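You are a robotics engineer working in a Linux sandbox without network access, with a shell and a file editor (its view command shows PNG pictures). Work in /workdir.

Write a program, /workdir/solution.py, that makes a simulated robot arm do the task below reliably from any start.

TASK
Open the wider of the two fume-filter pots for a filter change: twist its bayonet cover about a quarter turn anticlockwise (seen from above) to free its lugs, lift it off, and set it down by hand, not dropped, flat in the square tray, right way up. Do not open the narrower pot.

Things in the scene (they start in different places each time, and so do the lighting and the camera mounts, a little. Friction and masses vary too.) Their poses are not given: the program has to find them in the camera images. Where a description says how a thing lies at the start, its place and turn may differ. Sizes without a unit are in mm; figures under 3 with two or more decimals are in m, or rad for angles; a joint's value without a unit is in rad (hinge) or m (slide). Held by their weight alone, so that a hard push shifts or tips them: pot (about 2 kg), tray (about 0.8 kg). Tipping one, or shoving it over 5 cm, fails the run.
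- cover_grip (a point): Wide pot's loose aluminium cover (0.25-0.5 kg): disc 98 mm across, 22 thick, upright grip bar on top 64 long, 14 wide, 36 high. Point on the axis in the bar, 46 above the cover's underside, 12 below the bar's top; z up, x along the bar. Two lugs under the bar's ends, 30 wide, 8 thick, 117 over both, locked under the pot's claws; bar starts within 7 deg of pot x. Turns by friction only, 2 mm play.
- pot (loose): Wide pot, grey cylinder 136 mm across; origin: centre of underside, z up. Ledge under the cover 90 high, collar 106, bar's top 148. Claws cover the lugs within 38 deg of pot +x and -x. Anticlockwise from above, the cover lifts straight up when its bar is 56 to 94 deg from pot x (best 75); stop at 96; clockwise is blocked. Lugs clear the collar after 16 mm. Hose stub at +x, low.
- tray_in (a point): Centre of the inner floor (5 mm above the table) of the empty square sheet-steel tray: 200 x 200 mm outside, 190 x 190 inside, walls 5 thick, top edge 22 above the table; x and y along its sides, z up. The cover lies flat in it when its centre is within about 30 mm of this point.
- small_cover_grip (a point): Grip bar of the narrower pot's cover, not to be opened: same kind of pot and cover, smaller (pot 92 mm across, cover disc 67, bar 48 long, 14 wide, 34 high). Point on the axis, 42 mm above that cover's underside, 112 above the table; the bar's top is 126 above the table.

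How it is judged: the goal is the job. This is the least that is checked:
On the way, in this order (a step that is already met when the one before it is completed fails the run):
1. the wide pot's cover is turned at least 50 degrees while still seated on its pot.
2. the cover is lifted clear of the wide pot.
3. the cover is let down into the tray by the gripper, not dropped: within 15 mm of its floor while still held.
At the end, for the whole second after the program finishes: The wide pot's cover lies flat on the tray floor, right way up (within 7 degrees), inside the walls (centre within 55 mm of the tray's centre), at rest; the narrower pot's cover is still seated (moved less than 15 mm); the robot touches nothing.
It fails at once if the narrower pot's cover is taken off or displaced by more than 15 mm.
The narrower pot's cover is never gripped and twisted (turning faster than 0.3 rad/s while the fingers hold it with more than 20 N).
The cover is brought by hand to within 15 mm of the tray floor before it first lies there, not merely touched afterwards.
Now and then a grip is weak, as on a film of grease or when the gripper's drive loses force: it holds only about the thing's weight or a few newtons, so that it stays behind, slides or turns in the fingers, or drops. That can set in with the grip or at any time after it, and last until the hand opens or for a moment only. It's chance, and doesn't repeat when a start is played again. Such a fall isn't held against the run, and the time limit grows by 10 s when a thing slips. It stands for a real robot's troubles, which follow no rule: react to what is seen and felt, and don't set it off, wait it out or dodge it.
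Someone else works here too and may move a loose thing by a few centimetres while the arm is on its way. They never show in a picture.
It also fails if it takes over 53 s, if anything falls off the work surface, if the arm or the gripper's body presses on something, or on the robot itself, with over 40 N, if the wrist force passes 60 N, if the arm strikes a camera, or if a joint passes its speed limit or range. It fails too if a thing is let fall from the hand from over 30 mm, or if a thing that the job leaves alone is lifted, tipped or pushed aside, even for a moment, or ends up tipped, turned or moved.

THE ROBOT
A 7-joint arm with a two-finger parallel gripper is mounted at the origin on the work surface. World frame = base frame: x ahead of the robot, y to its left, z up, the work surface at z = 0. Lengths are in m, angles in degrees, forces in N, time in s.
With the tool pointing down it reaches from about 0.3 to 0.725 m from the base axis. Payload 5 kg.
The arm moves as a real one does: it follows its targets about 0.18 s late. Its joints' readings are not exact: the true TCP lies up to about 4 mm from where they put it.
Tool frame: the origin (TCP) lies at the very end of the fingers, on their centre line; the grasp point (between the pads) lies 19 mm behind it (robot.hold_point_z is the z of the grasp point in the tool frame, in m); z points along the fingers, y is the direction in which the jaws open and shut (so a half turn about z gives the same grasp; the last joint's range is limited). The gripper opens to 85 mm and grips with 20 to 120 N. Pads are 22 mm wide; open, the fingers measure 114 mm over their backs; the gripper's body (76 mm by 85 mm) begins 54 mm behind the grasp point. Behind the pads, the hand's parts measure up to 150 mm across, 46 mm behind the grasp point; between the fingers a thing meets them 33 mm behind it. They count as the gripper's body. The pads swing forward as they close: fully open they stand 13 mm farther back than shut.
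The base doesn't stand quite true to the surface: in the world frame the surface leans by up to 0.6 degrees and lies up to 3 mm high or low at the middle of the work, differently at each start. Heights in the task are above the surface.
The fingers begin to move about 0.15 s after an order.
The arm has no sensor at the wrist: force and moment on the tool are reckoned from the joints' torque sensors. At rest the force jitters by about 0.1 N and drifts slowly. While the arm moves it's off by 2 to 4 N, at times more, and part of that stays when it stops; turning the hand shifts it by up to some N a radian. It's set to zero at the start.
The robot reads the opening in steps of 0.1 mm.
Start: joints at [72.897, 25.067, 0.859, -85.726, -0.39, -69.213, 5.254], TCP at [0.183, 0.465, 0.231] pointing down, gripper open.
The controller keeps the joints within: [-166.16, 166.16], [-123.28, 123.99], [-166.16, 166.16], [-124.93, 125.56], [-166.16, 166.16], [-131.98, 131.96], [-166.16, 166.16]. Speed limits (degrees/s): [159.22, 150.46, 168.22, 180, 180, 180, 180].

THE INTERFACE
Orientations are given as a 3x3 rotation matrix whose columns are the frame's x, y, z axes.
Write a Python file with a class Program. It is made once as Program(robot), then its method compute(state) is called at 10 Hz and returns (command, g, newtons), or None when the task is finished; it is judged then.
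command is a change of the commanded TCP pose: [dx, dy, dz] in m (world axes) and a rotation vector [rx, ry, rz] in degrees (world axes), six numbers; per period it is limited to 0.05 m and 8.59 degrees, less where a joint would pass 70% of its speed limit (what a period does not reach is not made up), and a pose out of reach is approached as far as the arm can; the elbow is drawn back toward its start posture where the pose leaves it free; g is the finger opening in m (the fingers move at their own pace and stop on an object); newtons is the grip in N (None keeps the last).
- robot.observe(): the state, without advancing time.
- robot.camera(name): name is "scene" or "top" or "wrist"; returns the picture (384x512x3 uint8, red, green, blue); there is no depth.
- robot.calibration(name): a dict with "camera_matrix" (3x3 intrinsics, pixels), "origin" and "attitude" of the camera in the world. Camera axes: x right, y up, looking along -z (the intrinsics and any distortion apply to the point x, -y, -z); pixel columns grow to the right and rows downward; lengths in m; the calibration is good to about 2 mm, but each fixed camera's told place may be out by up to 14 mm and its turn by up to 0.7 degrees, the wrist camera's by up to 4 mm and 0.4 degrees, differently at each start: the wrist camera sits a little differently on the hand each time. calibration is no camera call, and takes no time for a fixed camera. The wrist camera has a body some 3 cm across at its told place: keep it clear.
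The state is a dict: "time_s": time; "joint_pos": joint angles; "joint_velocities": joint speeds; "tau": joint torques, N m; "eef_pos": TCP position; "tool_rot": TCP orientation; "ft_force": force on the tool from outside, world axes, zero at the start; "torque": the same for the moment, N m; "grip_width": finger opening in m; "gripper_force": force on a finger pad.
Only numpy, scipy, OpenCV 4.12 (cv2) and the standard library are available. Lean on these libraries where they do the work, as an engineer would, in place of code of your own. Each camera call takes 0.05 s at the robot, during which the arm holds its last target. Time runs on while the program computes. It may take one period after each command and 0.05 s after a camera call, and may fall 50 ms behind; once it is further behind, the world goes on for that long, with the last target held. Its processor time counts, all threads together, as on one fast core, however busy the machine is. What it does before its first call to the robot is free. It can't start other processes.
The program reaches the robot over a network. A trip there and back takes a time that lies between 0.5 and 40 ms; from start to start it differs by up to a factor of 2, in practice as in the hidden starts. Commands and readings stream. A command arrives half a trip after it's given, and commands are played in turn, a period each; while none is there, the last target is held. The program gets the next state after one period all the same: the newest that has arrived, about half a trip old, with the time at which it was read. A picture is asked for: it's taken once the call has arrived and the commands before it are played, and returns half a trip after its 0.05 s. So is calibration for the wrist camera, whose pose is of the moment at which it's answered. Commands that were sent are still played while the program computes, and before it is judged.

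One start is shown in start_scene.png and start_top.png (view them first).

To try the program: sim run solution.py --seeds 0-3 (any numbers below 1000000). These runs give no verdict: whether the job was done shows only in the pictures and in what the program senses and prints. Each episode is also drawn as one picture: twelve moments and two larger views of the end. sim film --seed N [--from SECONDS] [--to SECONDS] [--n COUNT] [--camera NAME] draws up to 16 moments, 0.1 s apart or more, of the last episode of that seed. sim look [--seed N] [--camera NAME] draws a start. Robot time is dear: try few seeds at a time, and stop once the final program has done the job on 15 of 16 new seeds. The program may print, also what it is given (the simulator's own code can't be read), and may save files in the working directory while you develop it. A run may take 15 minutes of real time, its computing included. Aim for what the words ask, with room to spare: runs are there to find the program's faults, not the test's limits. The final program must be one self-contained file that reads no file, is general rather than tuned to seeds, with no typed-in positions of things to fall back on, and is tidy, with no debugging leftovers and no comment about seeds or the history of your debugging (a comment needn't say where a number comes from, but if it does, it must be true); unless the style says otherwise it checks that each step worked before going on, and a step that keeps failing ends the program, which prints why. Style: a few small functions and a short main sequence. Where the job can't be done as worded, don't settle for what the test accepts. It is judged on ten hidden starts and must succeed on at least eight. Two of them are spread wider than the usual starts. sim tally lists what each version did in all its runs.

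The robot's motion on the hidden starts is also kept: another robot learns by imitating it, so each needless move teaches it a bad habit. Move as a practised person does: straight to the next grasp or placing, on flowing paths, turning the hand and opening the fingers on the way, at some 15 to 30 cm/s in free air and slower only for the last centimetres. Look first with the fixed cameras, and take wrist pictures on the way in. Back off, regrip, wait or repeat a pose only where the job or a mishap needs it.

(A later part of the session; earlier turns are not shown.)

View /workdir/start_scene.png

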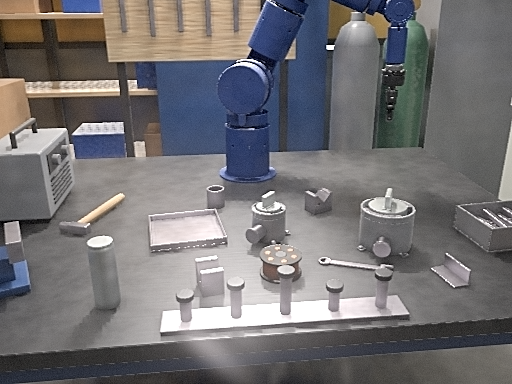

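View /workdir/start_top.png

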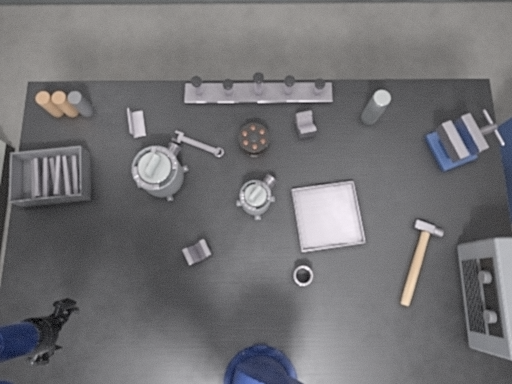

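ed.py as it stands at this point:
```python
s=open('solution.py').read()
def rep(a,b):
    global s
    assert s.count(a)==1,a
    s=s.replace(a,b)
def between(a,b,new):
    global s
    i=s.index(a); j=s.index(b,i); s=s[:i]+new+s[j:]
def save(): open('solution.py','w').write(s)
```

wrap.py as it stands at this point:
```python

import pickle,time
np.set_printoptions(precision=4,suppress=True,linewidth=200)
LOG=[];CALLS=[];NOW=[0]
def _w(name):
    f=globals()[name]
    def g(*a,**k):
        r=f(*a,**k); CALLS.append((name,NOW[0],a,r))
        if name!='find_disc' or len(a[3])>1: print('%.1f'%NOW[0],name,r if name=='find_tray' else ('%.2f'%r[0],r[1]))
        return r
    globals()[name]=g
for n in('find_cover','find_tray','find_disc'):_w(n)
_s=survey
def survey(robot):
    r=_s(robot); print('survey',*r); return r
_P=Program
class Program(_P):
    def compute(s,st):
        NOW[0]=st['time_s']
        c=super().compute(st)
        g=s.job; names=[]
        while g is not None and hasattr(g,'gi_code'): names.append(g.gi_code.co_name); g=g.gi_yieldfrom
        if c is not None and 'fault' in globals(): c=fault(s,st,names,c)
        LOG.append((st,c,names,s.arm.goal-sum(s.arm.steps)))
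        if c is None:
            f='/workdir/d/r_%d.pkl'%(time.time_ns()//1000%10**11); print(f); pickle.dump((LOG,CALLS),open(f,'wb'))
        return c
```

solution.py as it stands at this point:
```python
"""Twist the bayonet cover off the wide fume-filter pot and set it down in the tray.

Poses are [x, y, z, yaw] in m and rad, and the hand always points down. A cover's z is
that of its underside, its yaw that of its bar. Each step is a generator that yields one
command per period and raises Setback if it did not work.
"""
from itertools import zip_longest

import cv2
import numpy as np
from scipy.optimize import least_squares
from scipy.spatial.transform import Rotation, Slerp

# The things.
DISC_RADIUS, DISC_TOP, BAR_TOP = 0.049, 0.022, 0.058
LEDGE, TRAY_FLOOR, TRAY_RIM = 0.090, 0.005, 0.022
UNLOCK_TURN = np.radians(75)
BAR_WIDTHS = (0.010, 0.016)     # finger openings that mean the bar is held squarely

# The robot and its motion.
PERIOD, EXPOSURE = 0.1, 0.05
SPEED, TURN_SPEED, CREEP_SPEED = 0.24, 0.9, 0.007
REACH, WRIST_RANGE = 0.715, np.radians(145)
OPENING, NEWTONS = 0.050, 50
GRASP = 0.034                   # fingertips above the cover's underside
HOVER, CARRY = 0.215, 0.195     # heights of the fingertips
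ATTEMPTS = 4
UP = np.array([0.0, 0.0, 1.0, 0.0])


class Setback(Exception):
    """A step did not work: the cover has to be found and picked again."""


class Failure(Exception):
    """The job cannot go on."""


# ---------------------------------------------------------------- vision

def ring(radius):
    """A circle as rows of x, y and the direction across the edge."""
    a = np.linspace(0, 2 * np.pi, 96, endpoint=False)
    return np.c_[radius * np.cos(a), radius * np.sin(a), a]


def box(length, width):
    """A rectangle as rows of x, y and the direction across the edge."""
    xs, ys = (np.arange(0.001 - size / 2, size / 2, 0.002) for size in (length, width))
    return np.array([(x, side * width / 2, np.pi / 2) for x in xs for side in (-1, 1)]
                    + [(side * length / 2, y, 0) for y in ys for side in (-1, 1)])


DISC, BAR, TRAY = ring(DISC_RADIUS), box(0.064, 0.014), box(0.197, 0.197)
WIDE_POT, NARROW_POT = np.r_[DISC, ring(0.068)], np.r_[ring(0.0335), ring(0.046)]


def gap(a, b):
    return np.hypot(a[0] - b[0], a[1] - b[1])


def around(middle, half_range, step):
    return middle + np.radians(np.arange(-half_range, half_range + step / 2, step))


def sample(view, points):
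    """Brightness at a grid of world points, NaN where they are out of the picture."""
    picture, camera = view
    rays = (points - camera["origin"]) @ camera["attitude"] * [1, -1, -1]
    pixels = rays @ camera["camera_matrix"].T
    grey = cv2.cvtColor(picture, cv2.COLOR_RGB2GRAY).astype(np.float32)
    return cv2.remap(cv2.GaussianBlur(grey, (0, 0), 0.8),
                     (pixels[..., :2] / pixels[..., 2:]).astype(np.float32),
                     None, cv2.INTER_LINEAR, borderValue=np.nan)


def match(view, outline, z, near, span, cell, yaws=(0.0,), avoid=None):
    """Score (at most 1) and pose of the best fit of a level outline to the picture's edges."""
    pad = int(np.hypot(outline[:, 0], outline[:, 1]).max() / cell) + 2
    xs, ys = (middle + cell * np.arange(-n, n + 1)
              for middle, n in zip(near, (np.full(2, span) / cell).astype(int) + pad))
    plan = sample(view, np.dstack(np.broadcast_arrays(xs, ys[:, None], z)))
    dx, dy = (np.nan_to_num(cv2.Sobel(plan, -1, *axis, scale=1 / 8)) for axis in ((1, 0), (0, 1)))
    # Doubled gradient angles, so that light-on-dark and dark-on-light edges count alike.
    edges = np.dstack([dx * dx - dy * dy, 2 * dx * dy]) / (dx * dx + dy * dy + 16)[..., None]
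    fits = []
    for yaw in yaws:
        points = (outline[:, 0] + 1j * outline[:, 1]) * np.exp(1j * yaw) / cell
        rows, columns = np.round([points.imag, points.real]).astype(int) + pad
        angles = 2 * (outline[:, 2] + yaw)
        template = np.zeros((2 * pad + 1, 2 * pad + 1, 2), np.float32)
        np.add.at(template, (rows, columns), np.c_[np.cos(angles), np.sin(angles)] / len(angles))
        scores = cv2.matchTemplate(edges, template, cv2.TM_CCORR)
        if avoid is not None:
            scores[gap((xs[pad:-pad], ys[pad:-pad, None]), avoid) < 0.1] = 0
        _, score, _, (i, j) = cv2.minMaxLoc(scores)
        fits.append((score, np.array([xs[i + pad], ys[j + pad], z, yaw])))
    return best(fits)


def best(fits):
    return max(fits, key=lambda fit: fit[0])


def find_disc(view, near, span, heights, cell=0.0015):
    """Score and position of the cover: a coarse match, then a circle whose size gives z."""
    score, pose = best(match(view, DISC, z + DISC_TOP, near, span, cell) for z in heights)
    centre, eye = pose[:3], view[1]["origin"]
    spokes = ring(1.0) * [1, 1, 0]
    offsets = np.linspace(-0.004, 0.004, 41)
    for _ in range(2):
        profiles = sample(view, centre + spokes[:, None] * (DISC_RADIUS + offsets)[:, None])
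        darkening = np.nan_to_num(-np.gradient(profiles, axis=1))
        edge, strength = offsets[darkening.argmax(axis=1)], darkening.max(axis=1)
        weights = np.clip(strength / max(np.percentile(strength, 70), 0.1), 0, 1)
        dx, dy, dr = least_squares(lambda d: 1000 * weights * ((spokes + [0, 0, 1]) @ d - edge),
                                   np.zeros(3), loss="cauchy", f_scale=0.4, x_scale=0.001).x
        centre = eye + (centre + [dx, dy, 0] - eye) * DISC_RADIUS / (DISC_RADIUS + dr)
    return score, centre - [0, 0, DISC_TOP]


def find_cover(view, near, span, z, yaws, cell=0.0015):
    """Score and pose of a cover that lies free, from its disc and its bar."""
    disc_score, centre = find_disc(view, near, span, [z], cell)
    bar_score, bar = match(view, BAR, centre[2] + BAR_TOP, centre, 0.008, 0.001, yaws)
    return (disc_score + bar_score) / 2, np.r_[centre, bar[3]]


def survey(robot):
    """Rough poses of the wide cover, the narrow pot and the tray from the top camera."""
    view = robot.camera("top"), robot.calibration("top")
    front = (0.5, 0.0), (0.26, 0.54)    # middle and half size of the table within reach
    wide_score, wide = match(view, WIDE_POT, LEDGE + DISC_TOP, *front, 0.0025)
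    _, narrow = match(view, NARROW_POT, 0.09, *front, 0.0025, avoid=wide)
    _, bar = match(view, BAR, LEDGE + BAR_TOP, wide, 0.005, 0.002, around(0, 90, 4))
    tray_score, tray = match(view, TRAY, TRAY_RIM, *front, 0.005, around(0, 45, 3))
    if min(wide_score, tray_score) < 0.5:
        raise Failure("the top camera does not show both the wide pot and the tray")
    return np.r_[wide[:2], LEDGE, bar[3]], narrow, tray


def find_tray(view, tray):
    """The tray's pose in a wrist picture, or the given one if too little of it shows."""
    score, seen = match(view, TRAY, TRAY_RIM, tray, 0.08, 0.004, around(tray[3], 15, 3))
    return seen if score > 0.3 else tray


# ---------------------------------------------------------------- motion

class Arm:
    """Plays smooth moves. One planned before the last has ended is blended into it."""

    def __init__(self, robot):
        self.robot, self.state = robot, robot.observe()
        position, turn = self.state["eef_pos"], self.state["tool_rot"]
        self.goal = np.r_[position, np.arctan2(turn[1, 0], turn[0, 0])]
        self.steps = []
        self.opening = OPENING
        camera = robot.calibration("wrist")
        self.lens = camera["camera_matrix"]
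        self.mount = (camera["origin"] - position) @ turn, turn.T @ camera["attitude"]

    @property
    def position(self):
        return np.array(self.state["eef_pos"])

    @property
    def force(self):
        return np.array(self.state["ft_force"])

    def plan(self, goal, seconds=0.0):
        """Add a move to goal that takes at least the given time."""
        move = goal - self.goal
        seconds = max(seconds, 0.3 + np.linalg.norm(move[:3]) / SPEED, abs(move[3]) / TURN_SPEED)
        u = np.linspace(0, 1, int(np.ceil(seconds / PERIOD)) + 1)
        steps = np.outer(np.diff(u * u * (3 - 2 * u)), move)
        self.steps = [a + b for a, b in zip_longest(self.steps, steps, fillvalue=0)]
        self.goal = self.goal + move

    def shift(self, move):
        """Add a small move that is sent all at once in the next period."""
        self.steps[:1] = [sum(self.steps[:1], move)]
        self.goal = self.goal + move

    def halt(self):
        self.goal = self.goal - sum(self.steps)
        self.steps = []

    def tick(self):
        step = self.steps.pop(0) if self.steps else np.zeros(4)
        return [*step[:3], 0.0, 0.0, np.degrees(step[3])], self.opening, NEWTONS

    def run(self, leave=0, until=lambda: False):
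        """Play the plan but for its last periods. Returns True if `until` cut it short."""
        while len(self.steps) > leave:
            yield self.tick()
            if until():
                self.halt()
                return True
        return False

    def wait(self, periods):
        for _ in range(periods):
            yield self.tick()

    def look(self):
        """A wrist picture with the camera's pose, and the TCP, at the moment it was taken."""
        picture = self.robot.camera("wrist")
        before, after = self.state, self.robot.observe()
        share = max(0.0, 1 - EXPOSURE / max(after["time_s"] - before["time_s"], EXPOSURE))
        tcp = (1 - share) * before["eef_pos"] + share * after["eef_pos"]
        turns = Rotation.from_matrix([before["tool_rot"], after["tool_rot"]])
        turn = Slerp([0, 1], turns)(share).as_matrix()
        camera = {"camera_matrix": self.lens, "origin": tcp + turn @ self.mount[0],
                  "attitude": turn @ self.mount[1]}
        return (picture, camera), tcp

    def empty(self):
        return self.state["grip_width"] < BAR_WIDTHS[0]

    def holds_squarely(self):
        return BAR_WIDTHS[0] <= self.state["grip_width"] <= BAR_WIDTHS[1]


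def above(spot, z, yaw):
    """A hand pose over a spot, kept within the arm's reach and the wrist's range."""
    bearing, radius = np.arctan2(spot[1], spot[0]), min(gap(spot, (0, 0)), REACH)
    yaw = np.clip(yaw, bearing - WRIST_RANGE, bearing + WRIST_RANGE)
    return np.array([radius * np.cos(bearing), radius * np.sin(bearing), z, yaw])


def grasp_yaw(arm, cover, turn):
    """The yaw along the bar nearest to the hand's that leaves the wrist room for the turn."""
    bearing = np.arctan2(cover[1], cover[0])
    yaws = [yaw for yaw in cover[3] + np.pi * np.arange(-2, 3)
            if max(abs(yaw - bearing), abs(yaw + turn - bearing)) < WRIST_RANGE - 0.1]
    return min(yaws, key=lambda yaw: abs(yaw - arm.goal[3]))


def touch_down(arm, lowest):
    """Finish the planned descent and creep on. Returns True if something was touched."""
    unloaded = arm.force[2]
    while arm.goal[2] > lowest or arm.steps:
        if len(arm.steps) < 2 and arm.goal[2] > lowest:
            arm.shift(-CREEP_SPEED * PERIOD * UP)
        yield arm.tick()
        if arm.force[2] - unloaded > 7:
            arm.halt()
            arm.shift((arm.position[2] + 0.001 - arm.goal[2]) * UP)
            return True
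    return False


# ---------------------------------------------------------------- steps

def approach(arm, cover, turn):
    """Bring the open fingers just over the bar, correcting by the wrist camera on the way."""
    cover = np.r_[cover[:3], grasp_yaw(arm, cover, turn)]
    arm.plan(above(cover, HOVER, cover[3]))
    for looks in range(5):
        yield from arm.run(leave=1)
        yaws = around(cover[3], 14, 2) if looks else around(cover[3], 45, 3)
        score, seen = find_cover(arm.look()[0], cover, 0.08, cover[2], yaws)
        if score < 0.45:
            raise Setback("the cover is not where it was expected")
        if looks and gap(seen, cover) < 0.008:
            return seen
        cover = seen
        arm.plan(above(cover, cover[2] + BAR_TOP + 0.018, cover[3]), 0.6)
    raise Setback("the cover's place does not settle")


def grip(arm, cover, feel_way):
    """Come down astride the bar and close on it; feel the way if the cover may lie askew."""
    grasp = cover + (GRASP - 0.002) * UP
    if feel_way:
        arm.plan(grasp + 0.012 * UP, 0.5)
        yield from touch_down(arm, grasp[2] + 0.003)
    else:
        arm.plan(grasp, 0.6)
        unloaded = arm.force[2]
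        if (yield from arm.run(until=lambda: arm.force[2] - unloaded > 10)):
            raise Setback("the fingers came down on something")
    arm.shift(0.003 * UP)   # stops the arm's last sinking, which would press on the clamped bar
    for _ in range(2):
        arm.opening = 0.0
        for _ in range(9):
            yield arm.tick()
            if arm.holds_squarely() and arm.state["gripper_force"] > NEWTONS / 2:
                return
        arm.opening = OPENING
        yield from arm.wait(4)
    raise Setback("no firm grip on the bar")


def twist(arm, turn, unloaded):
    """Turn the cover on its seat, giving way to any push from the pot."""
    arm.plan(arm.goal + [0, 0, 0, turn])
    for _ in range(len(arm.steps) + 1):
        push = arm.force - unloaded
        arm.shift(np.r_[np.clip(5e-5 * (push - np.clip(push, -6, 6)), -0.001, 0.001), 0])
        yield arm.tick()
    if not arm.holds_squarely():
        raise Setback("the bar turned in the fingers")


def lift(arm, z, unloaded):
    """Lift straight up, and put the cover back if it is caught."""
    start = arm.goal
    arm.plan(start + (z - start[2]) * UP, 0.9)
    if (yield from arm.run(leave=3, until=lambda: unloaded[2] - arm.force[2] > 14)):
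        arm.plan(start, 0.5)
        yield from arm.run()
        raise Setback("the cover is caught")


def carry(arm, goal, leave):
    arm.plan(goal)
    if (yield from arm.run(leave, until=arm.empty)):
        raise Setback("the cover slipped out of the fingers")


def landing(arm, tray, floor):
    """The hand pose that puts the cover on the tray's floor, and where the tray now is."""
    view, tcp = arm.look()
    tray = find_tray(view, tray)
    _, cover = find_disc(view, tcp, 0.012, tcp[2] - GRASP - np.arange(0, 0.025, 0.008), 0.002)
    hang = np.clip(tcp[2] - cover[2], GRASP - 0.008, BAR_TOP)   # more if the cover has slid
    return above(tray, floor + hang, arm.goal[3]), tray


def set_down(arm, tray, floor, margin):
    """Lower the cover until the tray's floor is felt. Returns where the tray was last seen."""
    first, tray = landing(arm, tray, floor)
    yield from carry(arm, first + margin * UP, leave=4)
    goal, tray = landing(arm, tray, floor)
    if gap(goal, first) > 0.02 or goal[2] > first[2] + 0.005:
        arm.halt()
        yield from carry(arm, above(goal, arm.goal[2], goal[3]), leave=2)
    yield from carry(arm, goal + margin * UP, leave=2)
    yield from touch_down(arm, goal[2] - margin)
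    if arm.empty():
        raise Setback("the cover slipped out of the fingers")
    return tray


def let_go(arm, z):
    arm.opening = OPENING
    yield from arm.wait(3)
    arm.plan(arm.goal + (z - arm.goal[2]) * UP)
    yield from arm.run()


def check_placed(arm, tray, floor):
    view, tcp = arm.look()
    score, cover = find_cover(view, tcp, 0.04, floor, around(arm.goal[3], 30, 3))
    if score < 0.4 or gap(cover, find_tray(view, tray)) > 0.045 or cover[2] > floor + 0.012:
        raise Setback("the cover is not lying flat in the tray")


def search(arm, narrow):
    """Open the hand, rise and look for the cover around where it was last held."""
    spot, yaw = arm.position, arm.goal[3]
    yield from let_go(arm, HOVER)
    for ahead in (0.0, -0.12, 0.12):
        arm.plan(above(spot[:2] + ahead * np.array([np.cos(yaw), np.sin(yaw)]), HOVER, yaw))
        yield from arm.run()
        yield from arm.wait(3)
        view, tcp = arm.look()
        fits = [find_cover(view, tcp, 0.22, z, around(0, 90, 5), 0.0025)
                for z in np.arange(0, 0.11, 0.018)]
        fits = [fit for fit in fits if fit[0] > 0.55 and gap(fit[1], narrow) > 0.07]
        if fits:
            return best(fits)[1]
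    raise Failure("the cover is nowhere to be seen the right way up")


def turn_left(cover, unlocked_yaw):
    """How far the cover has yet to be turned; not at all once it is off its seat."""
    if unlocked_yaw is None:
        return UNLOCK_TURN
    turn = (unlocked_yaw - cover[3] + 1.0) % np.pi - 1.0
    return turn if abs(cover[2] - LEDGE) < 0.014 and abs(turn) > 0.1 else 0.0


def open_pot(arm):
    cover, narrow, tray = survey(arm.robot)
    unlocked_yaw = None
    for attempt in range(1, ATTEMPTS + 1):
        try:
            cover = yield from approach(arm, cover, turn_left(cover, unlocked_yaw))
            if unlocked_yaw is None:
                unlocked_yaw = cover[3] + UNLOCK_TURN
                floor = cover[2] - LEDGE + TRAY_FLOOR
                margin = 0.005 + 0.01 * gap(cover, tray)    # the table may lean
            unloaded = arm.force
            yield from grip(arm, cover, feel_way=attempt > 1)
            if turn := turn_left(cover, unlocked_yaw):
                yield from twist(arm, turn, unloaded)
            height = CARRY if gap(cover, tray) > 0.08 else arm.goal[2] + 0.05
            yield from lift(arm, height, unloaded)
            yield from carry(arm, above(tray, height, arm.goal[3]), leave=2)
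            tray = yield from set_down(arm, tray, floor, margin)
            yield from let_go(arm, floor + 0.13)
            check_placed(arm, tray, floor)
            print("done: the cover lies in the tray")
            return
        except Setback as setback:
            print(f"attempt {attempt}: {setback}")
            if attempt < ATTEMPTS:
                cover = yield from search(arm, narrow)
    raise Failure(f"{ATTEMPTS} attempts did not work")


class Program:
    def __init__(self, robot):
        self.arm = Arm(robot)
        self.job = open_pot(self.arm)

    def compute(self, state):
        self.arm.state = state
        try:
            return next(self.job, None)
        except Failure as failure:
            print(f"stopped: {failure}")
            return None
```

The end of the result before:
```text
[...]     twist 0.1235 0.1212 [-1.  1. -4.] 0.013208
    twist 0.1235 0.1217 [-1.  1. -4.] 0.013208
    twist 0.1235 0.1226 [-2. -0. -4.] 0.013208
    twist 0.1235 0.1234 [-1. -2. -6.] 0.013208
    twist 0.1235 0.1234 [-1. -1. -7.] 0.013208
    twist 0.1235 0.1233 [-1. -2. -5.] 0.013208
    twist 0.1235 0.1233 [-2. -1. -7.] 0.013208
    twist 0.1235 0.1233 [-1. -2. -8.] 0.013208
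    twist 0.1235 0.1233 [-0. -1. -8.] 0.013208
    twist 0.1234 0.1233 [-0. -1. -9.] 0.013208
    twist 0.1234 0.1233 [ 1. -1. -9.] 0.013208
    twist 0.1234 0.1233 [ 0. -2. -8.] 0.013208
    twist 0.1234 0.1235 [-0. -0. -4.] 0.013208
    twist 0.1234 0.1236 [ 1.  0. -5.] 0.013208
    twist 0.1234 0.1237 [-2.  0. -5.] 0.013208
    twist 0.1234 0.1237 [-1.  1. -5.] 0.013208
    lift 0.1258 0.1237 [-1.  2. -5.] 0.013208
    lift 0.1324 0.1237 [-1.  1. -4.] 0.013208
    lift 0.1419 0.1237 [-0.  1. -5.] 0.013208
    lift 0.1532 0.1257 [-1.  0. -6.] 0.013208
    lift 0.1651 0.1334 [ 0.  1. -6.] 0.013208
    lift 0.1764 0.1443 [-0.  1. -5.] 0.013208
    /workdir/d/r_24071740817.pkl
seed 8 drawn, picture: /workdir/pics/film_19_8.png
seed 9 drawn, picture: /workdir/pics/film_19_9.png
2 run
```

```bash
cd /workdir; cat > f2.py <<'E'
N={}
def fault(s,st,names,c):
    p=names[1] if len(names)>1 else ''
    N[p]=N.get(p,0)+1
    if p!=N.get('last'): print('%.1f'%st['time_s'],p)
    N['last']=p
    if p=='twist' and 3<N[p]<=16: return c[0],.034,c[2]
    if p=='lift' and N[p]<=6: return c[0],.02,c[2]
    if p=='carry' and 'search' in N and N.get('lift',0)>6:
        N['c']=N.get('c',0)+1
        if DROP<=N['c']<DROP+2: return c[0],.03,c[2]
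    return c
DROP=9
E
cat solution.py wrap.py f2.py > dev.py; sim run dev.py --seeds 12-13
```

```text
seed 12: ran (26.94 s, 1.55 s of it while the program computed)
  peaks (forces smoothed over 0.04 s; joint_speed as a share of its limit): {'wrist_N': 14.56, 'joint_speed': 0.38}
  printed:
    survey [ 0.655  0.13   0.09  -0.384] [ 0.56   -0.3275  0.09    0.    ] [0.55  0.405 0.022 0.   ]
    0.0 approach
    2.9 find_cover ('0.82', array([ 0.6566,  0.1209,  0.0935, -0.4363]))
    3.5 find_cover ('0.74', array([ 0.6564,  0.121 ,  0.0934, -0.4014]))
    3.5 grip
    4.6 twist
    attempt 1: the bar turned in the fingers
    6.2 search
    7.9 find_cover ('0.37', array([ 0.8116,  0.0002, -0.0253, -0.2618]))
    7.9 find_cover ('0.37', array([ 0.8031, -0.0309, -0.0095,  0.2618]))
    7.9 find_cover ('0.33', array([ 0.8   , -0.0254,  0.0443, -0.2618]))
    7.9 find_cover ('0.47', array([0.6567, 0.1218, 0.0916, 0.2618]))
    7.9 find_cover ('0.49', array([0.657 , 0.1219, 0.0937, 0.2618]))
    7.9 find_cover ('0.67', array([0.657 , 0.122 , 0.0937, 0.2618]))
    7.9 find_cover ('0.59', array([0.6571, 0.1219, 0.0936, 0.2618]))
    7.9 approach
    8.9 find_cover ('0.75', array([0.6577, 0.1218, 0.0941, 0.2618]))
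    9.5 find_cover ('0.74', array([0.6577, 0.1215, 0.0941, 0.2618]))
    9.5 grip
    11.7 twist
    12.6 lift
    13.2 carry
    attempt 2: the cover slipped out of the fingers
    13.5 search
    14.9 find_cover ('0.32', array([ 0.8031, -0.0307, -0.0089,  0.2618]))
    14.9 find_cover ('0.36', array([ 0.8023, -0.0292, -0.006 ,  1.0472]))
    14.9 find_cover ('0.35', array([ 0.8003, -0.0249,  0.0448, -0.2618]))
    14.9 find_cover ('0.29', array([ 0.8003, -0.025 ,  0.0446, -0.2618]))
    14.9 find_cover ('0.37', array([0.6771, 0.1232, 0.0841, 0.8727]))
    14.9 find_cover ('0.72', array([0.6577, 0.1218, 0.0937, 0.8727]))
    14.9 find_cover ('0.61', array([0.6577, 0.1217, 0.0937, 0.8727]))
    14.9 approach
    15.6 find_cover ('0.70', array([0.6576, 0.1215, 0.0934, 0.8727]))
    16.1 find_cover ('0.72', array([0.6579, 0.1218, 0.0939, 0.9076]))
    16.1 grip
    18.4 lift
    19.0 carry
    attempt 3: the cover slipped out of the fingers
    20.4 search
    21.9 find_cover ('0.33', array([ 0.5739,  0.4105, -0.0022, -0.1745]))
    21.9 find_cover ('0.31', array([0.5798, 0.4122, 0.0176, 0.5236]))
    21.9 find_cover ('0.30', array([ 0.5698,  0.4108,  0.0378, -0.9599]))
    21.9 find_cover ('0.34', array([ 0.5751,  0.4293,  0.0646, -0.5236]))
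    21.9 find_cover ('0.37', array([ 0.5893,  0.4274,  0.076 , -1.2217]))
    21.9 find_cover ('0.38', array([ 0.5865,  0.4321,  0.0953, -0.6109]))
    21.9 find_cover ('0.39', array([ 0.5947,  0.4327,  0.1079, -0.8727]))
    23.4 find_cover ('0.26', array([ 0.5043,  0.3559,  0.0205, -1.5708]))
    23.4 find_cover ('0.28', array([ 0.5056,  0.3529,  0.0286, -1.5708]))
    23.4 find_cover ('0.24', array([ 0.507 ,  0.3493,  0.0378, -1.5708]))
    23.4 find_cover ('0.23', array([ 0.6468,  0.136 ,  0.0861, -0.3491]))
    23.4 find_cover ('0.23', array([ 0.6429,  0.1403,  0.0938, -0.3491]))
    23.4 find_cover ('0.22', array([ 0.6424,  0.1408,  0.0947, -0.3491]))
    23.4 find_cover ('0.19', array([ 0.6216,  0.1765,  0.1497, -0.3491]))
    25.2 find_cover ('0.32', array([ 0.5808,  0.4188,  0.0071, -0.6981]))
    25.2 find_cover ('0.34', array([0.3591, 0.3405, 0.0051, 0.6109]))
    25.2 find_cover ('0.35', array([ 0.5133,  0.2705,  0.036 , -0.7854]))
    25.2 find_cover ('0.37', array([ 0.5188,  0.2768,  0.0471, -0.7854]))
    25.2 find_cover ('0.39', array([ 0.5293,  0.2895,  0.0684, -0.7854]))
    25.2 find_cover ('0.39', array([ 0.591 ,  0.4464,  0.0951, -0.5236]))
    25.2 find_cover ('0.42', array([ 0.6011,  0.4459,  0.0951, -0.9599]))
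    stopped: the cover is nowhere to be seen the right way up
    /workdir/d/r_24157006503.pkl
seed 13: ran (27.23 s, 1.87 s of it while the program computed)
  peaks (forces smoothed over 0.04 s; joint_speed as a share of its limit): {'wrist_N': 33.21, 'joint_speed': 0.38}; upsets: ['tray was moved 32 mm at 1.7 s']
  printed:
    survey [ 0.595   0.095   0.09   -0.3142] [ 0.5    -0.2825  0.09    0.    ] [0.515  0.385  0.022  0.1571]
    0.0 approach
    2.9 find_cover ('0.80', array([ 0.5799,  0.0811,  0.0898, -0.3142]))
    3.5 find_cover ('0.70', array([ 0.5789,  0.0815,  0.0894, -0.3491]))
    3.5 grip
    4.7 twist
    attempt 1: the bar turned in the fingers
    6.3 search
    8.0 find_cover ('0.39', array([ 0.564 ,  0.0702, -0.0188,  0.3491]))
    8.0 find_cover ('0.50', array([0.5722, 0.0739, 0.0081, 0.3491]))
    8.0 find_cover ('0.54', array([0.5719, 0.0744, 0.0204, 0.3491]))
    8.0 find_cover ('0.59', array([0.5825, 0.0801, 0.0889, 0.2618]))
    8.0 find_cover ('0.62', array([0.5824, 0.08  , 0.0886, 0.2618]))
    8.0 find_cover ('0.71', array([0.5825, 0.0802, 0.0892, 0.2618]))
    8.0 find_cover ('0.64', array([0.5899, 0.0892, 0.1125, 0.3491]))
    8.0 approach
    9.0 find_cover ('0.80', array([0.581 , 0.0795, 0.0892, 0.3142]))
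    9.6 find_cover ('0.68', array([0.5805, 0.0794, 0.09  , 0.3142]))
    9.6 grip
    11.9 twist
    12.8 lift
    13.4 carry
    attempt 2: the cover slipped out of the fingers
    13.7 search
    15.1 find_cover ('0.55', array([ 0.5552,  0.06  , -0.0247,  0.9599]))
    15.1 find_cover ('0.58', array([0.5583, 0.0604, 0.0039, 0.9599]))
    15.1 find_cover ('0.61', array([0.5772, 0.075 , 0.0686, 0.9599]))
    15.1 find_cover ('0.57', array([0.581 , 0.0778, 0.0831, 0.9599]))
    15.1 find_cover ('0.63', array([0.5823, 0.0786, 0.0888, 0.9599]))
    15.1 find_cover ('0.75', array([0.5822, 0.0786, 0.0888, 0.9599]))
    15.1 find_cover ('0.67', array([0.5823, 0.0786, 0.0888, 0.9599]))
    15.1 approach
    15.7 find_cover ('0.75', array([0.5822, 0.0784, 0.0885, 0.9599]))
    16.3 find_cover ('0.74', array([0.5822, 0.0786, 0.0886, 0.9599]))
    16.3 grip
    18.6 lift
    19.2 carry
    attempt 3: the cover slipped out of the fingers
    20.6 search
    22.1 find_cover ('0.32', array([ 0.4761,  0.3301, -0.0389, -0.1745]))
    22.1 find_cover ('0.44', array([0.4876, 0.3322, 0.0108, 0.7854]))
    22.1 find_cover ('0.35', array([0.4896, 0.3513, 0.0257, 0.6981]))
    22.1 find_cover ('0.38', array([0.4923, 0.3523, 0.0552, 1.0472]))
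    22.1 find_cover ('0.43', array([0.5041, 0.3497, 0.082 , 0.8727]))
    22.1 find_cover ('0.39', array([0.4868, 0.3687, 0.0864, 1.3963]))
    22.1 find_cover ('0.45', array([0.494 , 0.3674, 0.1084, 0.8727]))
    23.6 find_cover ('0.43', array([0.5972, 0.0179, 0.0104, 0.4363]))
    23.6 find_cover ('0.40', array([0.5948, 0.0317, 0.0237, 0.4363]))
    23.6 find_cover ('0.40', array([ 0.5738,  0.055 ,  0.0401, -0.5236]))
    23.6 find_cover ('0.40', array([0.573 , 0.0731, 0.0587, 0.5236]))
    23.6 find_cover ('0.41', array([0.5728, 0.0846, 0.0731, 0.5236]))
    23.6 find_cover ('0.39', array([0.5753, 0.1063, 0.098 , 0.7854]))
    23.6 find_cover ('0.39', array([ 0.5651,  0.1178,  0.1197, -0.2618]))
    25.5 find_cover ('0.33', array([ 0.438 ,  0.3828, -0.0013, -1.4835]))
    25.5 find_cover ('0.47', array([0.5047, 0.3451, 0.0318, 0.9599]))
    25.5 find_cover ('0.48', array([0.5115, 0.3614, 0.0457, 0.9599]))
    25.5 find_cover ('0.41', array([0.4915, 0.3604, 0.0361, 0.7854]))
    25.5 find_cover ('0.43', array([0.5166, 0.377 , 0.0785, 0.9599]))
    25.5 find_cover ('0.39', array([0.5002, 0.3845, 0.0791, 0.7854]))
    25.5 find_cover ('0.39', array([0.5179, 0.4031, 0.1111, 0.7854]))
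    stopped: the cover is nowhere to be seen the right way up
    /workdir/d/r_24152794794.pkl
seed 12 drawn, picture: /workdir/pics/film_21_12.png
seed 13 drawn, picture: /workdir/pics/film_21_13.png
2 run
```

```bash
cd /workdir; cat > v3.py <<'E'
import pickle,sys,cv2,numpy as np
ims=[]
for f in sys.argv[2:]:
    log,calls=pickle.load(open(f,'rb')); seen=set()
    for n,t,a,r in calls:
        if t>=float(sys.argv[1]) and t not in seen:
            seen.add(t); im=a[0][0][...,::-1].copy(); cv2.putText(im,'%.1f'%t,(5,20),0,.6,(0,255,255),2); ims.append(im)
ims+=[ims[0]*0]*(-len(ims)%3)
cv2.imwrite('m.png',np.vstack([np.hstack(ims[i:i+3]) for i in range(0,len(ims),3)]))
E
python3 v3.py 20 d/r_24157006503.pkl d/r_24152794794.pkl
```

View /workdir/m.png

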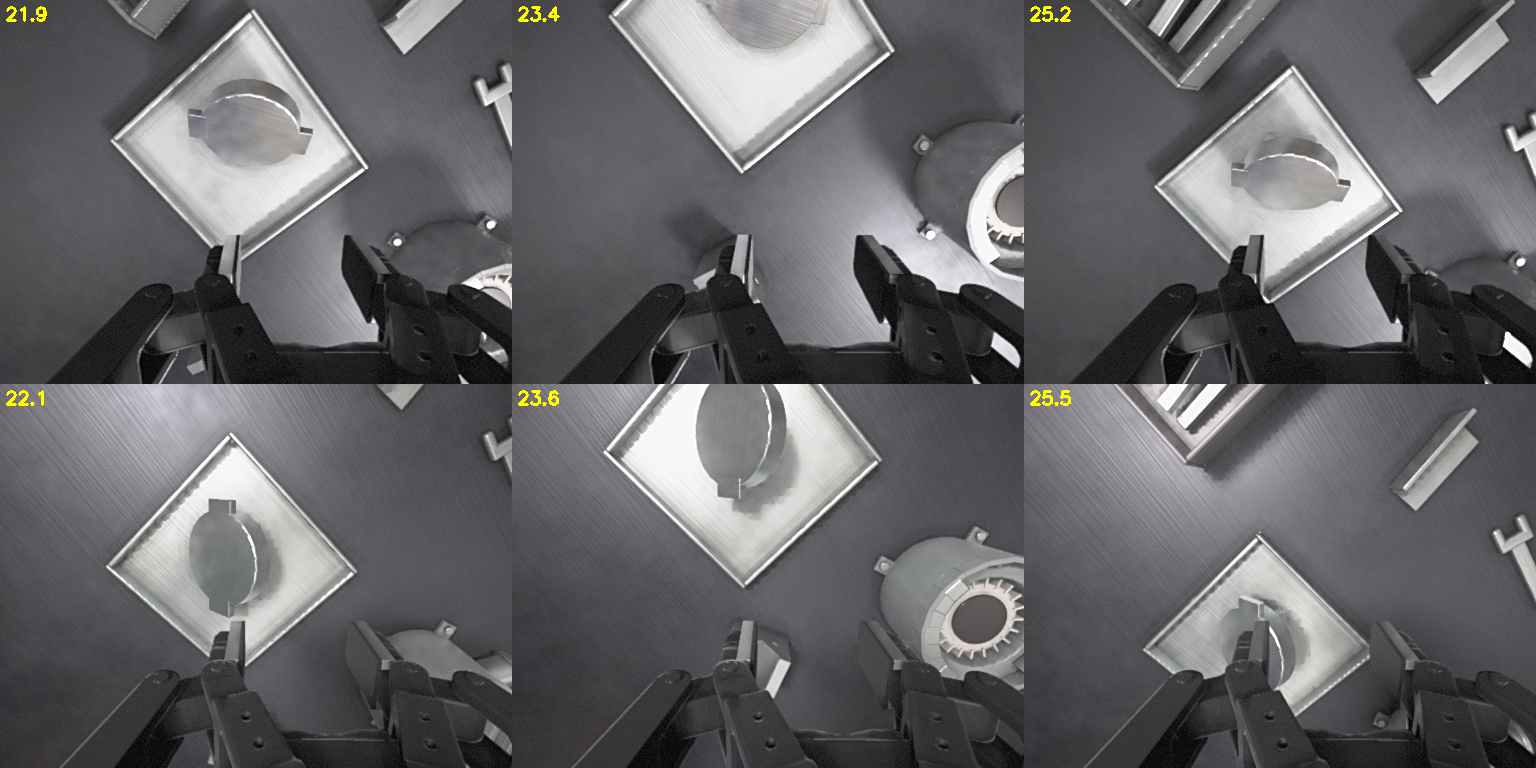

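```bash
cd /workdir; python3 - <<'E'
from ed import *
between("def grasp_yaw","def touch_down",'''def grasp_yaw(arm, cover, turn):
    """The yaw along the bar nearest to the hand's that leaves the wrist room for the turn."""
    def cost(yaw):
        bend = abs(yaw + turn / 2 - np.arctan2(cover[1], cover[0])) + abs(turn) / 2
        return max(bend, WRIST_RANGE - 0.1), abs(yaw - arm.goal[3])
    return min(cover[3] + np.pi * np.arange(-2, 3), key=cost)


''')
between("def approach","def grip",'''def approach(arm, cover, turn):
    """Bring the open fingers just over the bar, correcting by the wrist camera on the way."""
    for looks in range(5):
        yaw = grasp_yaw(arm, cover, turn)
        arm.plan(above(cover, cover[2] + BAR_TOP + 0.018 if looks else HOVER, yaw), 0.6)
        yield from arm.run(leave=1)
        yaws = around(yaw, 14, 2) if looks else around(yaw, 90, 3)
        score, seen = find_cover(arm.look()[0], cover, 0.08, cover[2], yaws)
        if score < 0.45:
            raise Setback("the cover is not where it was expected")
        if looks and gap(seen, cover) < 0.008:
            return seen
        cover = seen
    raise Setback("the cover's place does not settle")


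''')
between("def let_go","class Program",'''def let_go(arm, z):
    """Open the fingers and start to rise."""
    arm.opening = OPENING
    yield from arm.wait(3)
    arm.plan(arm.goal + (z - arm.goal[2]) * UP)
    yield from arm.run(leave=2)


def check_placed(arm, tray, floor):
    yield from arm.run()
    view, tcp = arm.look()
    score, cover = find_cover(view, tcp, 0.04, floor, around(arm.goal[3], 30, 3))
    if score < 0.5 or gap(cover, find_tray(view, tray)) > 0.045 or cover[2] > floor + 0.014:
        raise Setback("the cover is not lying flat in the tray")


def search(arm, narrow):
    """Open the hand, rise and look for the cover around where it was last held."""
    spot, yaw = arm.position, arm.goal[3]
    yield from let_go(arm, HOVER)
    for ahead in (0.0, -0.12, 0.12):
        arm.plan(above(spot[:2] + ahead * np.array([np.cos(yaw), np.sin(yaw)]), HOVER, yaw))
        yield from arm.run()
        view, tcp = arm.look()
        fits = [find_cover(view, tcp, 0.22, z, around(0, 90, 5), 0.0025)
                for z in np.arange(0, 0.11, 0.018)]
        fits = [fit for fit in fits if fit[0] > 0.55 and gap(fit[1], narrow) > 0.07]
        if fits:
            return best(fits)[1]
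    raise Failure("the cover is nowhere to be seen the right way up")


def turn_left(cover, locked):
    """How far the cover has yet to be turned; not at all once it is off its seat."""
    if locked is None:
        return UNLOCK_TURN
    turn = (locked[3] + UNLOCK_TURN - cover[3] + 1.0) % np.pi - 1.0
    return turn if abs(cover[2] - locked[2]) < 0.01 and abs(turn) > 0.1 else 0.0


def open_pot(arm):
    cover, narrow, tray = survey(arm.robot)
    locked = None       # the cover's pose as first seen from close by
    for attempt in range(1, ATTEMPTS + 1):
        try:
            cover = yield from approach(arm, cover, turn_left(cover, locked))
            locked = cover if locked is None else locked
            floor = locked[2] - LEDGE + TRAY_FLOOR
            margin = 0.005 + 0.01 * gap(locked, tray)   # the table may lean
            unloaded = arm.force
            yield from grip(arm, cover, feel_way=abs(cover[2] - locked[2]) > 0.003)
            if turn := turn_left(cover, locked):
                yield from twist(arm, turn, unloaded)
            height = CARRY if gap(cover, tray) > 0.08 else arm.goal[2] + 0.07
            yield from lift(arm, height, unloaded)
            yield from carry(arm, above(tray, height, arm.goal[3]), leave=2)
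            tray = yield from set_down(arm, tray, floor, margin)
            yield from let_go(arm, floor + 0.13)
            yield from check_placed(arm, tray, floor)
            print("done: the cover lies in the tray")
            return
        except Setback as setback:
            print(f"attempt {attempt}: {setback}")
            if attempt < ATTEMPTS:
                cover = yield from search(arm, narrow)
    raise Failure(f"{ATTEMPTS} attempts did not work")


''')
save()
E
python3 - <<'E'
s=open('/workdir/wrap.py').read()
s=s.replace("if name!='find_disc' or len(a[3])>1:","if name=='find_tray' or name=='find_cover' and (a[2]<.2 or r[0]>.5):")
s=s.replace("_P=Program","""_t=touch_down
def touch_down(arm,lowest):
    g=arm.goal[2]; r=yield from _t(arm,lowest); print('touch',r,'start %.4f lowest %.4f at %.4f'%(g,lowest,arm.position[2])); return r
_P=Program""")
open('/workdir/wrap.py','w').write(s)
E
cat > f3.py <<'E'
N={}
def fault(s,st,names,c):
    p=names[1] if len(names)>1 else ''
    N[p]=N.get(p,0)+1
    if p!=N.get('last'): print('%.1f'%st['time_s'],p)
    N['last']=p
    if p=='carry' and DROP<=N[p]<DROP+2: return c[0],.03,c[2]
    return c
DROP=8
E
cat solution.py wrap.py f3.py > dev.py; sim run dev.py --seeds 6; sim run dev.py --seeds 11
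mkdir -p lk; for s in $(seq 100 139); do f=$(sim look --seed $s --camera top | awk '{print $2}'); mv $f lk/$s.png; done
cat > t4.py <<'E'
from solution import *; import pickle,glob,vis
c=pickle.load(open(sorted(glob.glob('d/p_*'))[0],'rb'))['top'][1]
o=[]
front=(0.5, 0.0), (0.26, 0.54)
for f in sorted(glob.glob('lk/*')):
    v=(cv2.imread(f)[...,::-1].copy(),c)
    s,w=match(v,WIDE_POT,.112,*front,.0025); s2,_=match(v,WIDE_POT,.112,*front,.0025,avoid=w)
    sn,n=match(v,NARROW_POT,.09,*front,.0025,avoid=w)
    st,t=match(v,TRAY,TRAY_RIM,*front,.005,around(0,45,3)); st2,_=match(v,TRAY,TRAY_RIM,*front,.005,around(0,45,3),avoid=t)
    print(f,np.round([s,s2,sn,st,st2],2))
    im=v[0][...,::-1].copy()
    vis.draw(im,c,DISC,.11,[0,*w[:2],0]);vis.draw(im,c,NARROW_POT,.09,[0,*n[:2],0]);vis.draw(im,c,TRAY,.02,[0,*t[:2],t[3]])
    o.append(im[100:270,70:440])
cv2.imwrite('m.png',np.vstack([np.hstack(o[i:i+4]) for i in range(0,40,4)]))
E
python3 t4.py
```

View /workdir/m.png

```text
seed 6: ran (20.44 s, 0.49 s of it while the program computed)
  peaks (forces smoothed over 0.04 s; joint_speed as a share of its limit): {'wrist_N': 14.56, 'joint_speed': 0.37}
  printed:
    survey [ 0.6525  0.055   0.09   -0.1047] [0.5175 0.3075 0.09   0.    ] [ 0.495  -0.38    0.022   0.1571]
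    0.0 approach
    3.1 find_cover ('0.81', array([ 0.6554,  0.0544,  0.0937, -0.2094]))
    3.7 find_cover ('0.73', array([ 0.6551,  0.0544,  0.0938, -0.1745]))
    3.7 grip
    4.8 twist
    6.4 lift
    7.0 carry
    attempt 1: the cover slipped out of the fingers
    8.3 search
    9.4 find_cover ('0.83', array([ 0.6251, -0.1158,  0.0022,  1.3963]))
    9.4 find_cover ('0.75', array([ 0.6252, -0.1157,  0.0023,  1.3963]))
    9.4 find_cover ('0.67', array([ 0.625 , -0.1162,  0.004 ,  1.3963]))
    9.4 approach
    10.2 find_cover ('0.81', array([ 0.6247, -0.116 ,  0.0034,  1.3963]))
    11.1 find_cover ('0.80', array([ 0.6253, -0.1163,  0.0041,  1.3963]))
    11.1 grip
    touch False start 0.0481 lowest 0.0391 at 0.0402
    13.4 lift
    14.1 carry
    15.5 find_tray [ 0.511  -0.368   0.022   0.2094]
    15.5 set_down
    16.1 find_tray [ 0.495  -0.372   0.022   0.1571]
    touch True start 0.0552 lowest 0.0359 at 0.0462
    18.0 let_go
    18.8 check_placed
    19.0 find_cover ('0.77', array([ 0.4964, -0.3731,  0.0077,  1.3963]))
    19.0 find_tray [ 0.499  -0.384   0.022   0.1571]
    done: the cover lies in the tray
    /workdir/d/r_24286144920.pkl
seed 6 drawn, picture: /workdir/pics/film_22_6.png
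1 run
seed 11: stopped at 12.67 s: the force at the wrist passed 60 N (12.67 s, 0.78 s of it while the program computed)
  peaks (forces smoothed over 0.04 s; joint_speed as a share of its limit): {'wrist_N': 70.67, 'joint_speed': 0.36}
  printed:
    survey [ 0.4575  0.315   0.09   -0.5934] [ 0.545 -0.025  0.09   0.   ] [ 0.545 -0.33   0.022  0.   ]
    0.0 approach
    2.1 find_cover ('0.79', array([ 0.4728,  0.3103,  0.0844, -0.5934]))
    2.7 find_cover ('0.67', array([ 0.4712,  0.3121,  0.0821, -0.5934]))
    2.7 grip
    3.9 twist
    5.5 lift
    6.0 carry
    attempt 1: the cover slipped out of the fingers
    7.3 search
    8.4 find_cover ('0.55', array([ 0.5578, -0.0696,  0.0008, -0.6109]))
    8.4 find_cover ('0.62', array([ 0.5742, -0.0825,  0.0017, -0.6109]))
    8.4 find_cover ('0.62', array([ 0.5619, -0.0404,  0.0513, -0.6109]))
    8.4 find_cover ('0.65', array([ 0.562 , -0.0407,  0.0506, -0.6109]))
    8.4 find_cover ('0.53', array([ 0.5619, -0.0408,  0.0507, -0.6109]))
    9.7 find_cover ('0.66', array([ 0.5891, -0.0831, -0.01  , -0.6109]))
    9.7 find_cover ('0.65', array([ 0.5905, -0.0843, -0.012 , -0.6109]))
    9.7 find_cover ('0.60', array([ 0.5646, -0.0412,  0.0511, -0.6981]))
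    9.7 find_cover ('0.62', array([ 0.5646, -0.0413,  0.0511, -0.6981]))
    9.7 approach
    11.5 find_cover ('0.63', array([ 0.5379, -0.0059, -0.0058, -0.6632]))
    12.6 find_cover ('0.66', array([ 0.5273, -0.0178, -0.0121, -0.6283]))
seed 11 drawn, picture: /workdir/pics/film_23_11.png
1 run
lk/100.png [0.77 0.41 0.58 0.9  0.28]
lk/101.png [0.81 0.4  0.68 0.85 0.45]
lk/102.png [0.68 0.38 0.7  0.85 0.36]
lk/103.png [0.76 0.37 0.62 0.91 0.34]
lk/104.png [0.83 0.38 0.72 0.9  0.31]
lk/105.png [0.8  0.31 0.57 0.85 0.32]
lk/106.png [0.75 0.41 0.7  0.88 0.39]
lk/107.png [0.83 0.36 0.64 0.91 0.45]
lk/108.png [0.82 0.43 0.64 0.87 0.35]
lk/109.png [0.82 0.4  0.69 0.92 0.41]
lk/110.png [0.83 0.36 0.7  0.83 0.35]
lk/111.png [0.89 0.4  0.69 0.87 0.34]
lk/112.png [0.84 0.36 0.61 0.83 0.28]
lk/113.png [0.83 0.39 0.67 0.88 0.35]
lk/114.png [0.82 0.28 0.56 0.89 0.35]
lk/115.png [0.81 0.31 0.68 0.82 0.38]
lk/116.png [0.81 0.32 0.67 0.78 0.35]
lk/117.png [0.7  0.33 0.62 0.85 0.33]
lk/118.png [0.82 0.34 0.69 0.85 0.32]
lk/119.png [0.82 0.34 0.67 0.88 0.4 ]
lk/120.png [0.83 0.42 0.7  0.95 0.49]
lk/121.png [0.75 0.33 0.62 0.88 0.4 ]
lk/122.png [0.83 0.38 0.66 0.75 0.31]
lk/123.png [0.81 0.34 0.64 0.81 0.31]
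lk/124.png [0.8  0.35 0.68 0.85 0.35]
lk/125.png [0.7  0.36 0.6  0.87 0.35]
lk/126.png [0.79 0.31 0.64 0.8  0.38]
lk/127.png [0.76 0.3  0.59 0.87 0.4 ]
lk/128.png [0.86 0.41 0.78 0.95 0.36]
lk/129.png [0.82 0.34 0.64 0.8  0.37]
lk/130.png [0.75 0.39 0.62 0.93 0.36]
lk/131.png [0.75 0.36 0.65 0.87 0.32]
lk/132.png [0.82 0.28 0.6  0.8  0.33]
lk/133.png [0.71 0.38 0.58 0.86 0.37]
lk/134.png [0.86 0.33 0.6  0.93 0.32]
lk/135.png [0.84 0.29 0.59 0.84 0.32]
lk/136.png [0.82 0.31 0.66 0.74 0.38]
lk/137.png [0.76 0.4  0.65 0.89 0.39]
lk/138.png [0.77 0.27 0.62 0.77 0.35]
lk/139.png [0.83 0.32 0.67 0.89 0.36]
```

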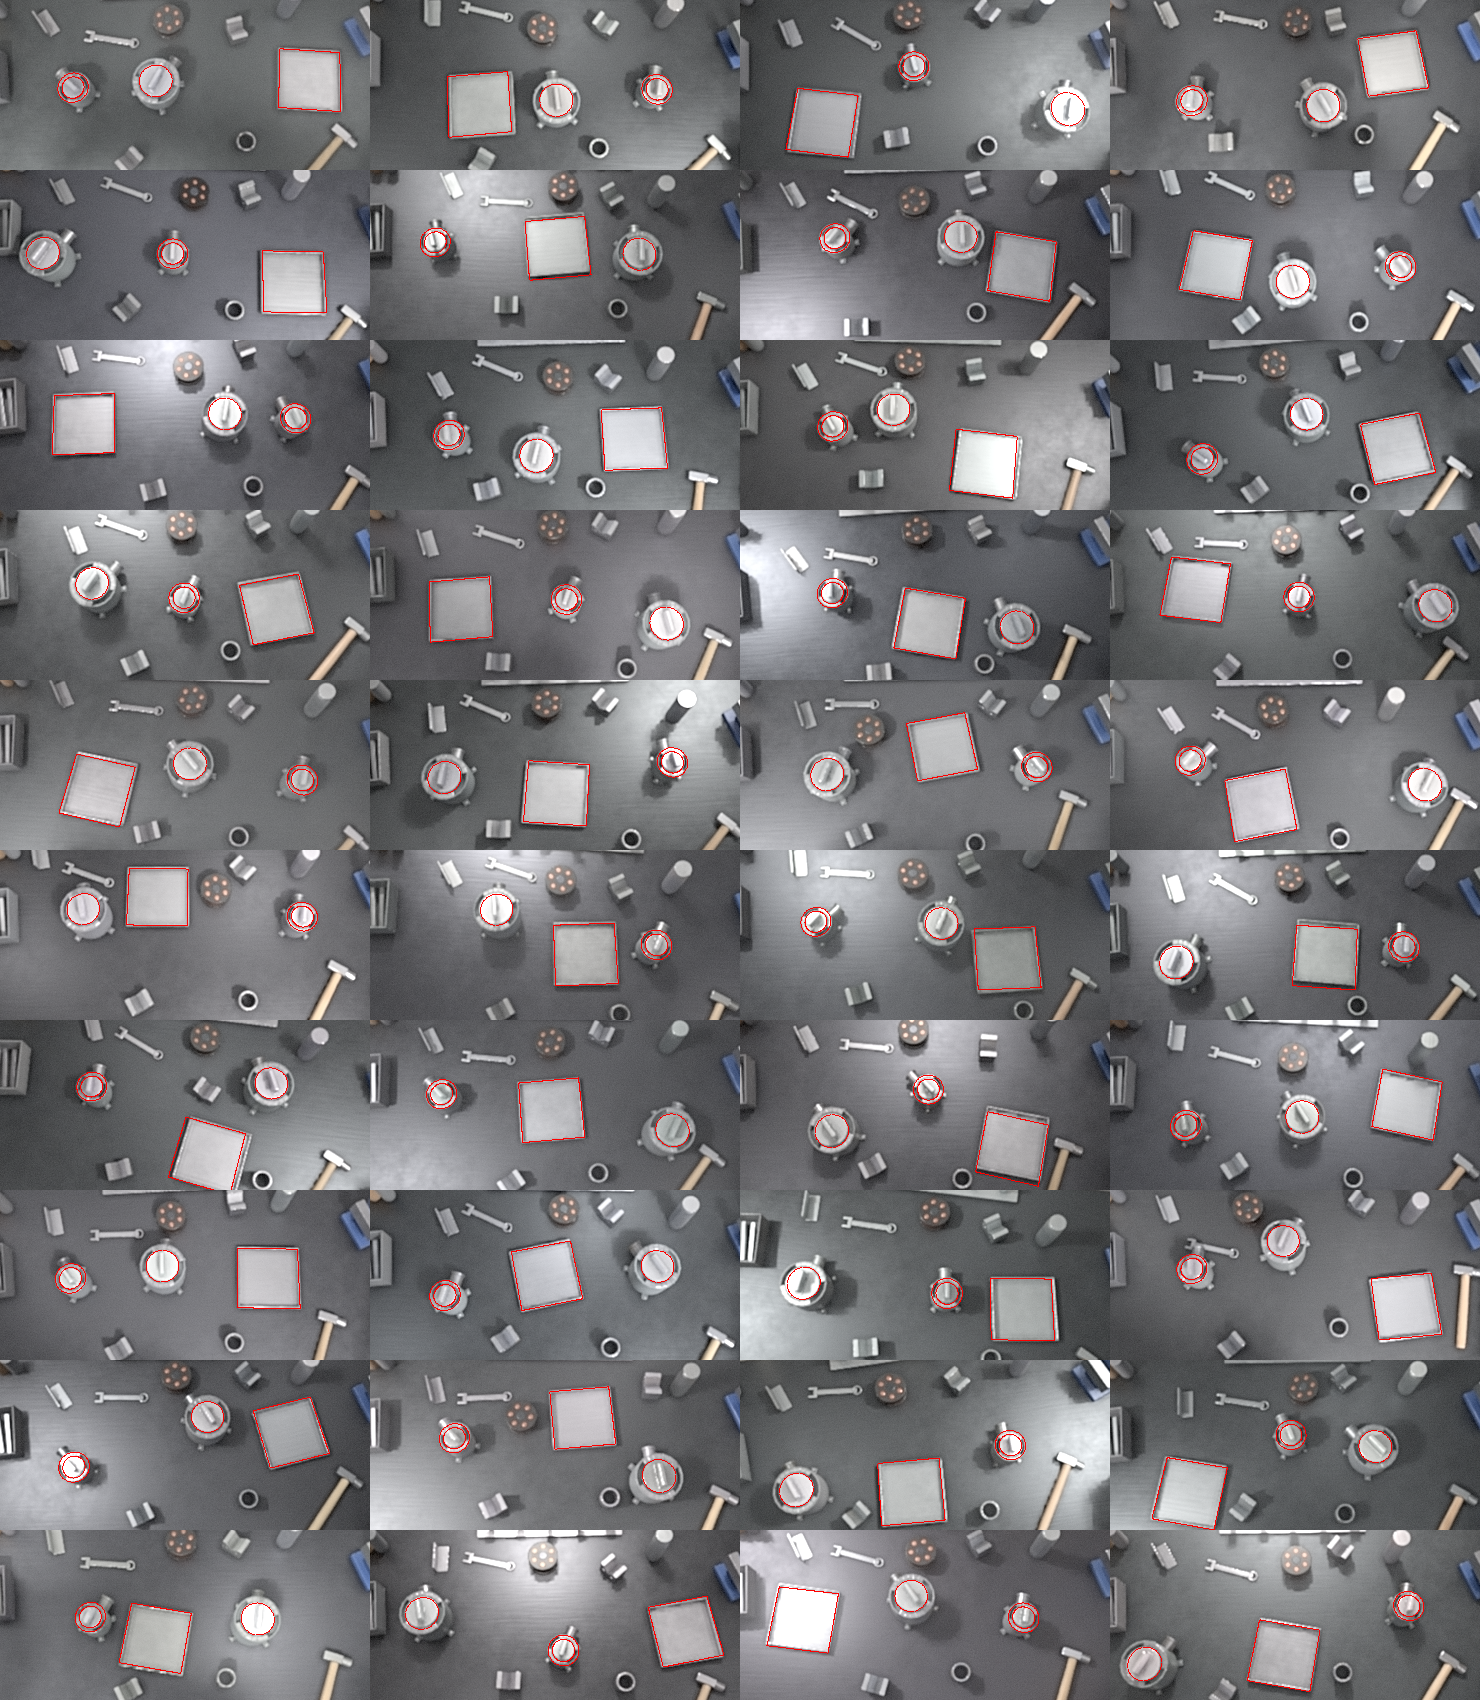

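View /workdir/pics/film_23_11.png

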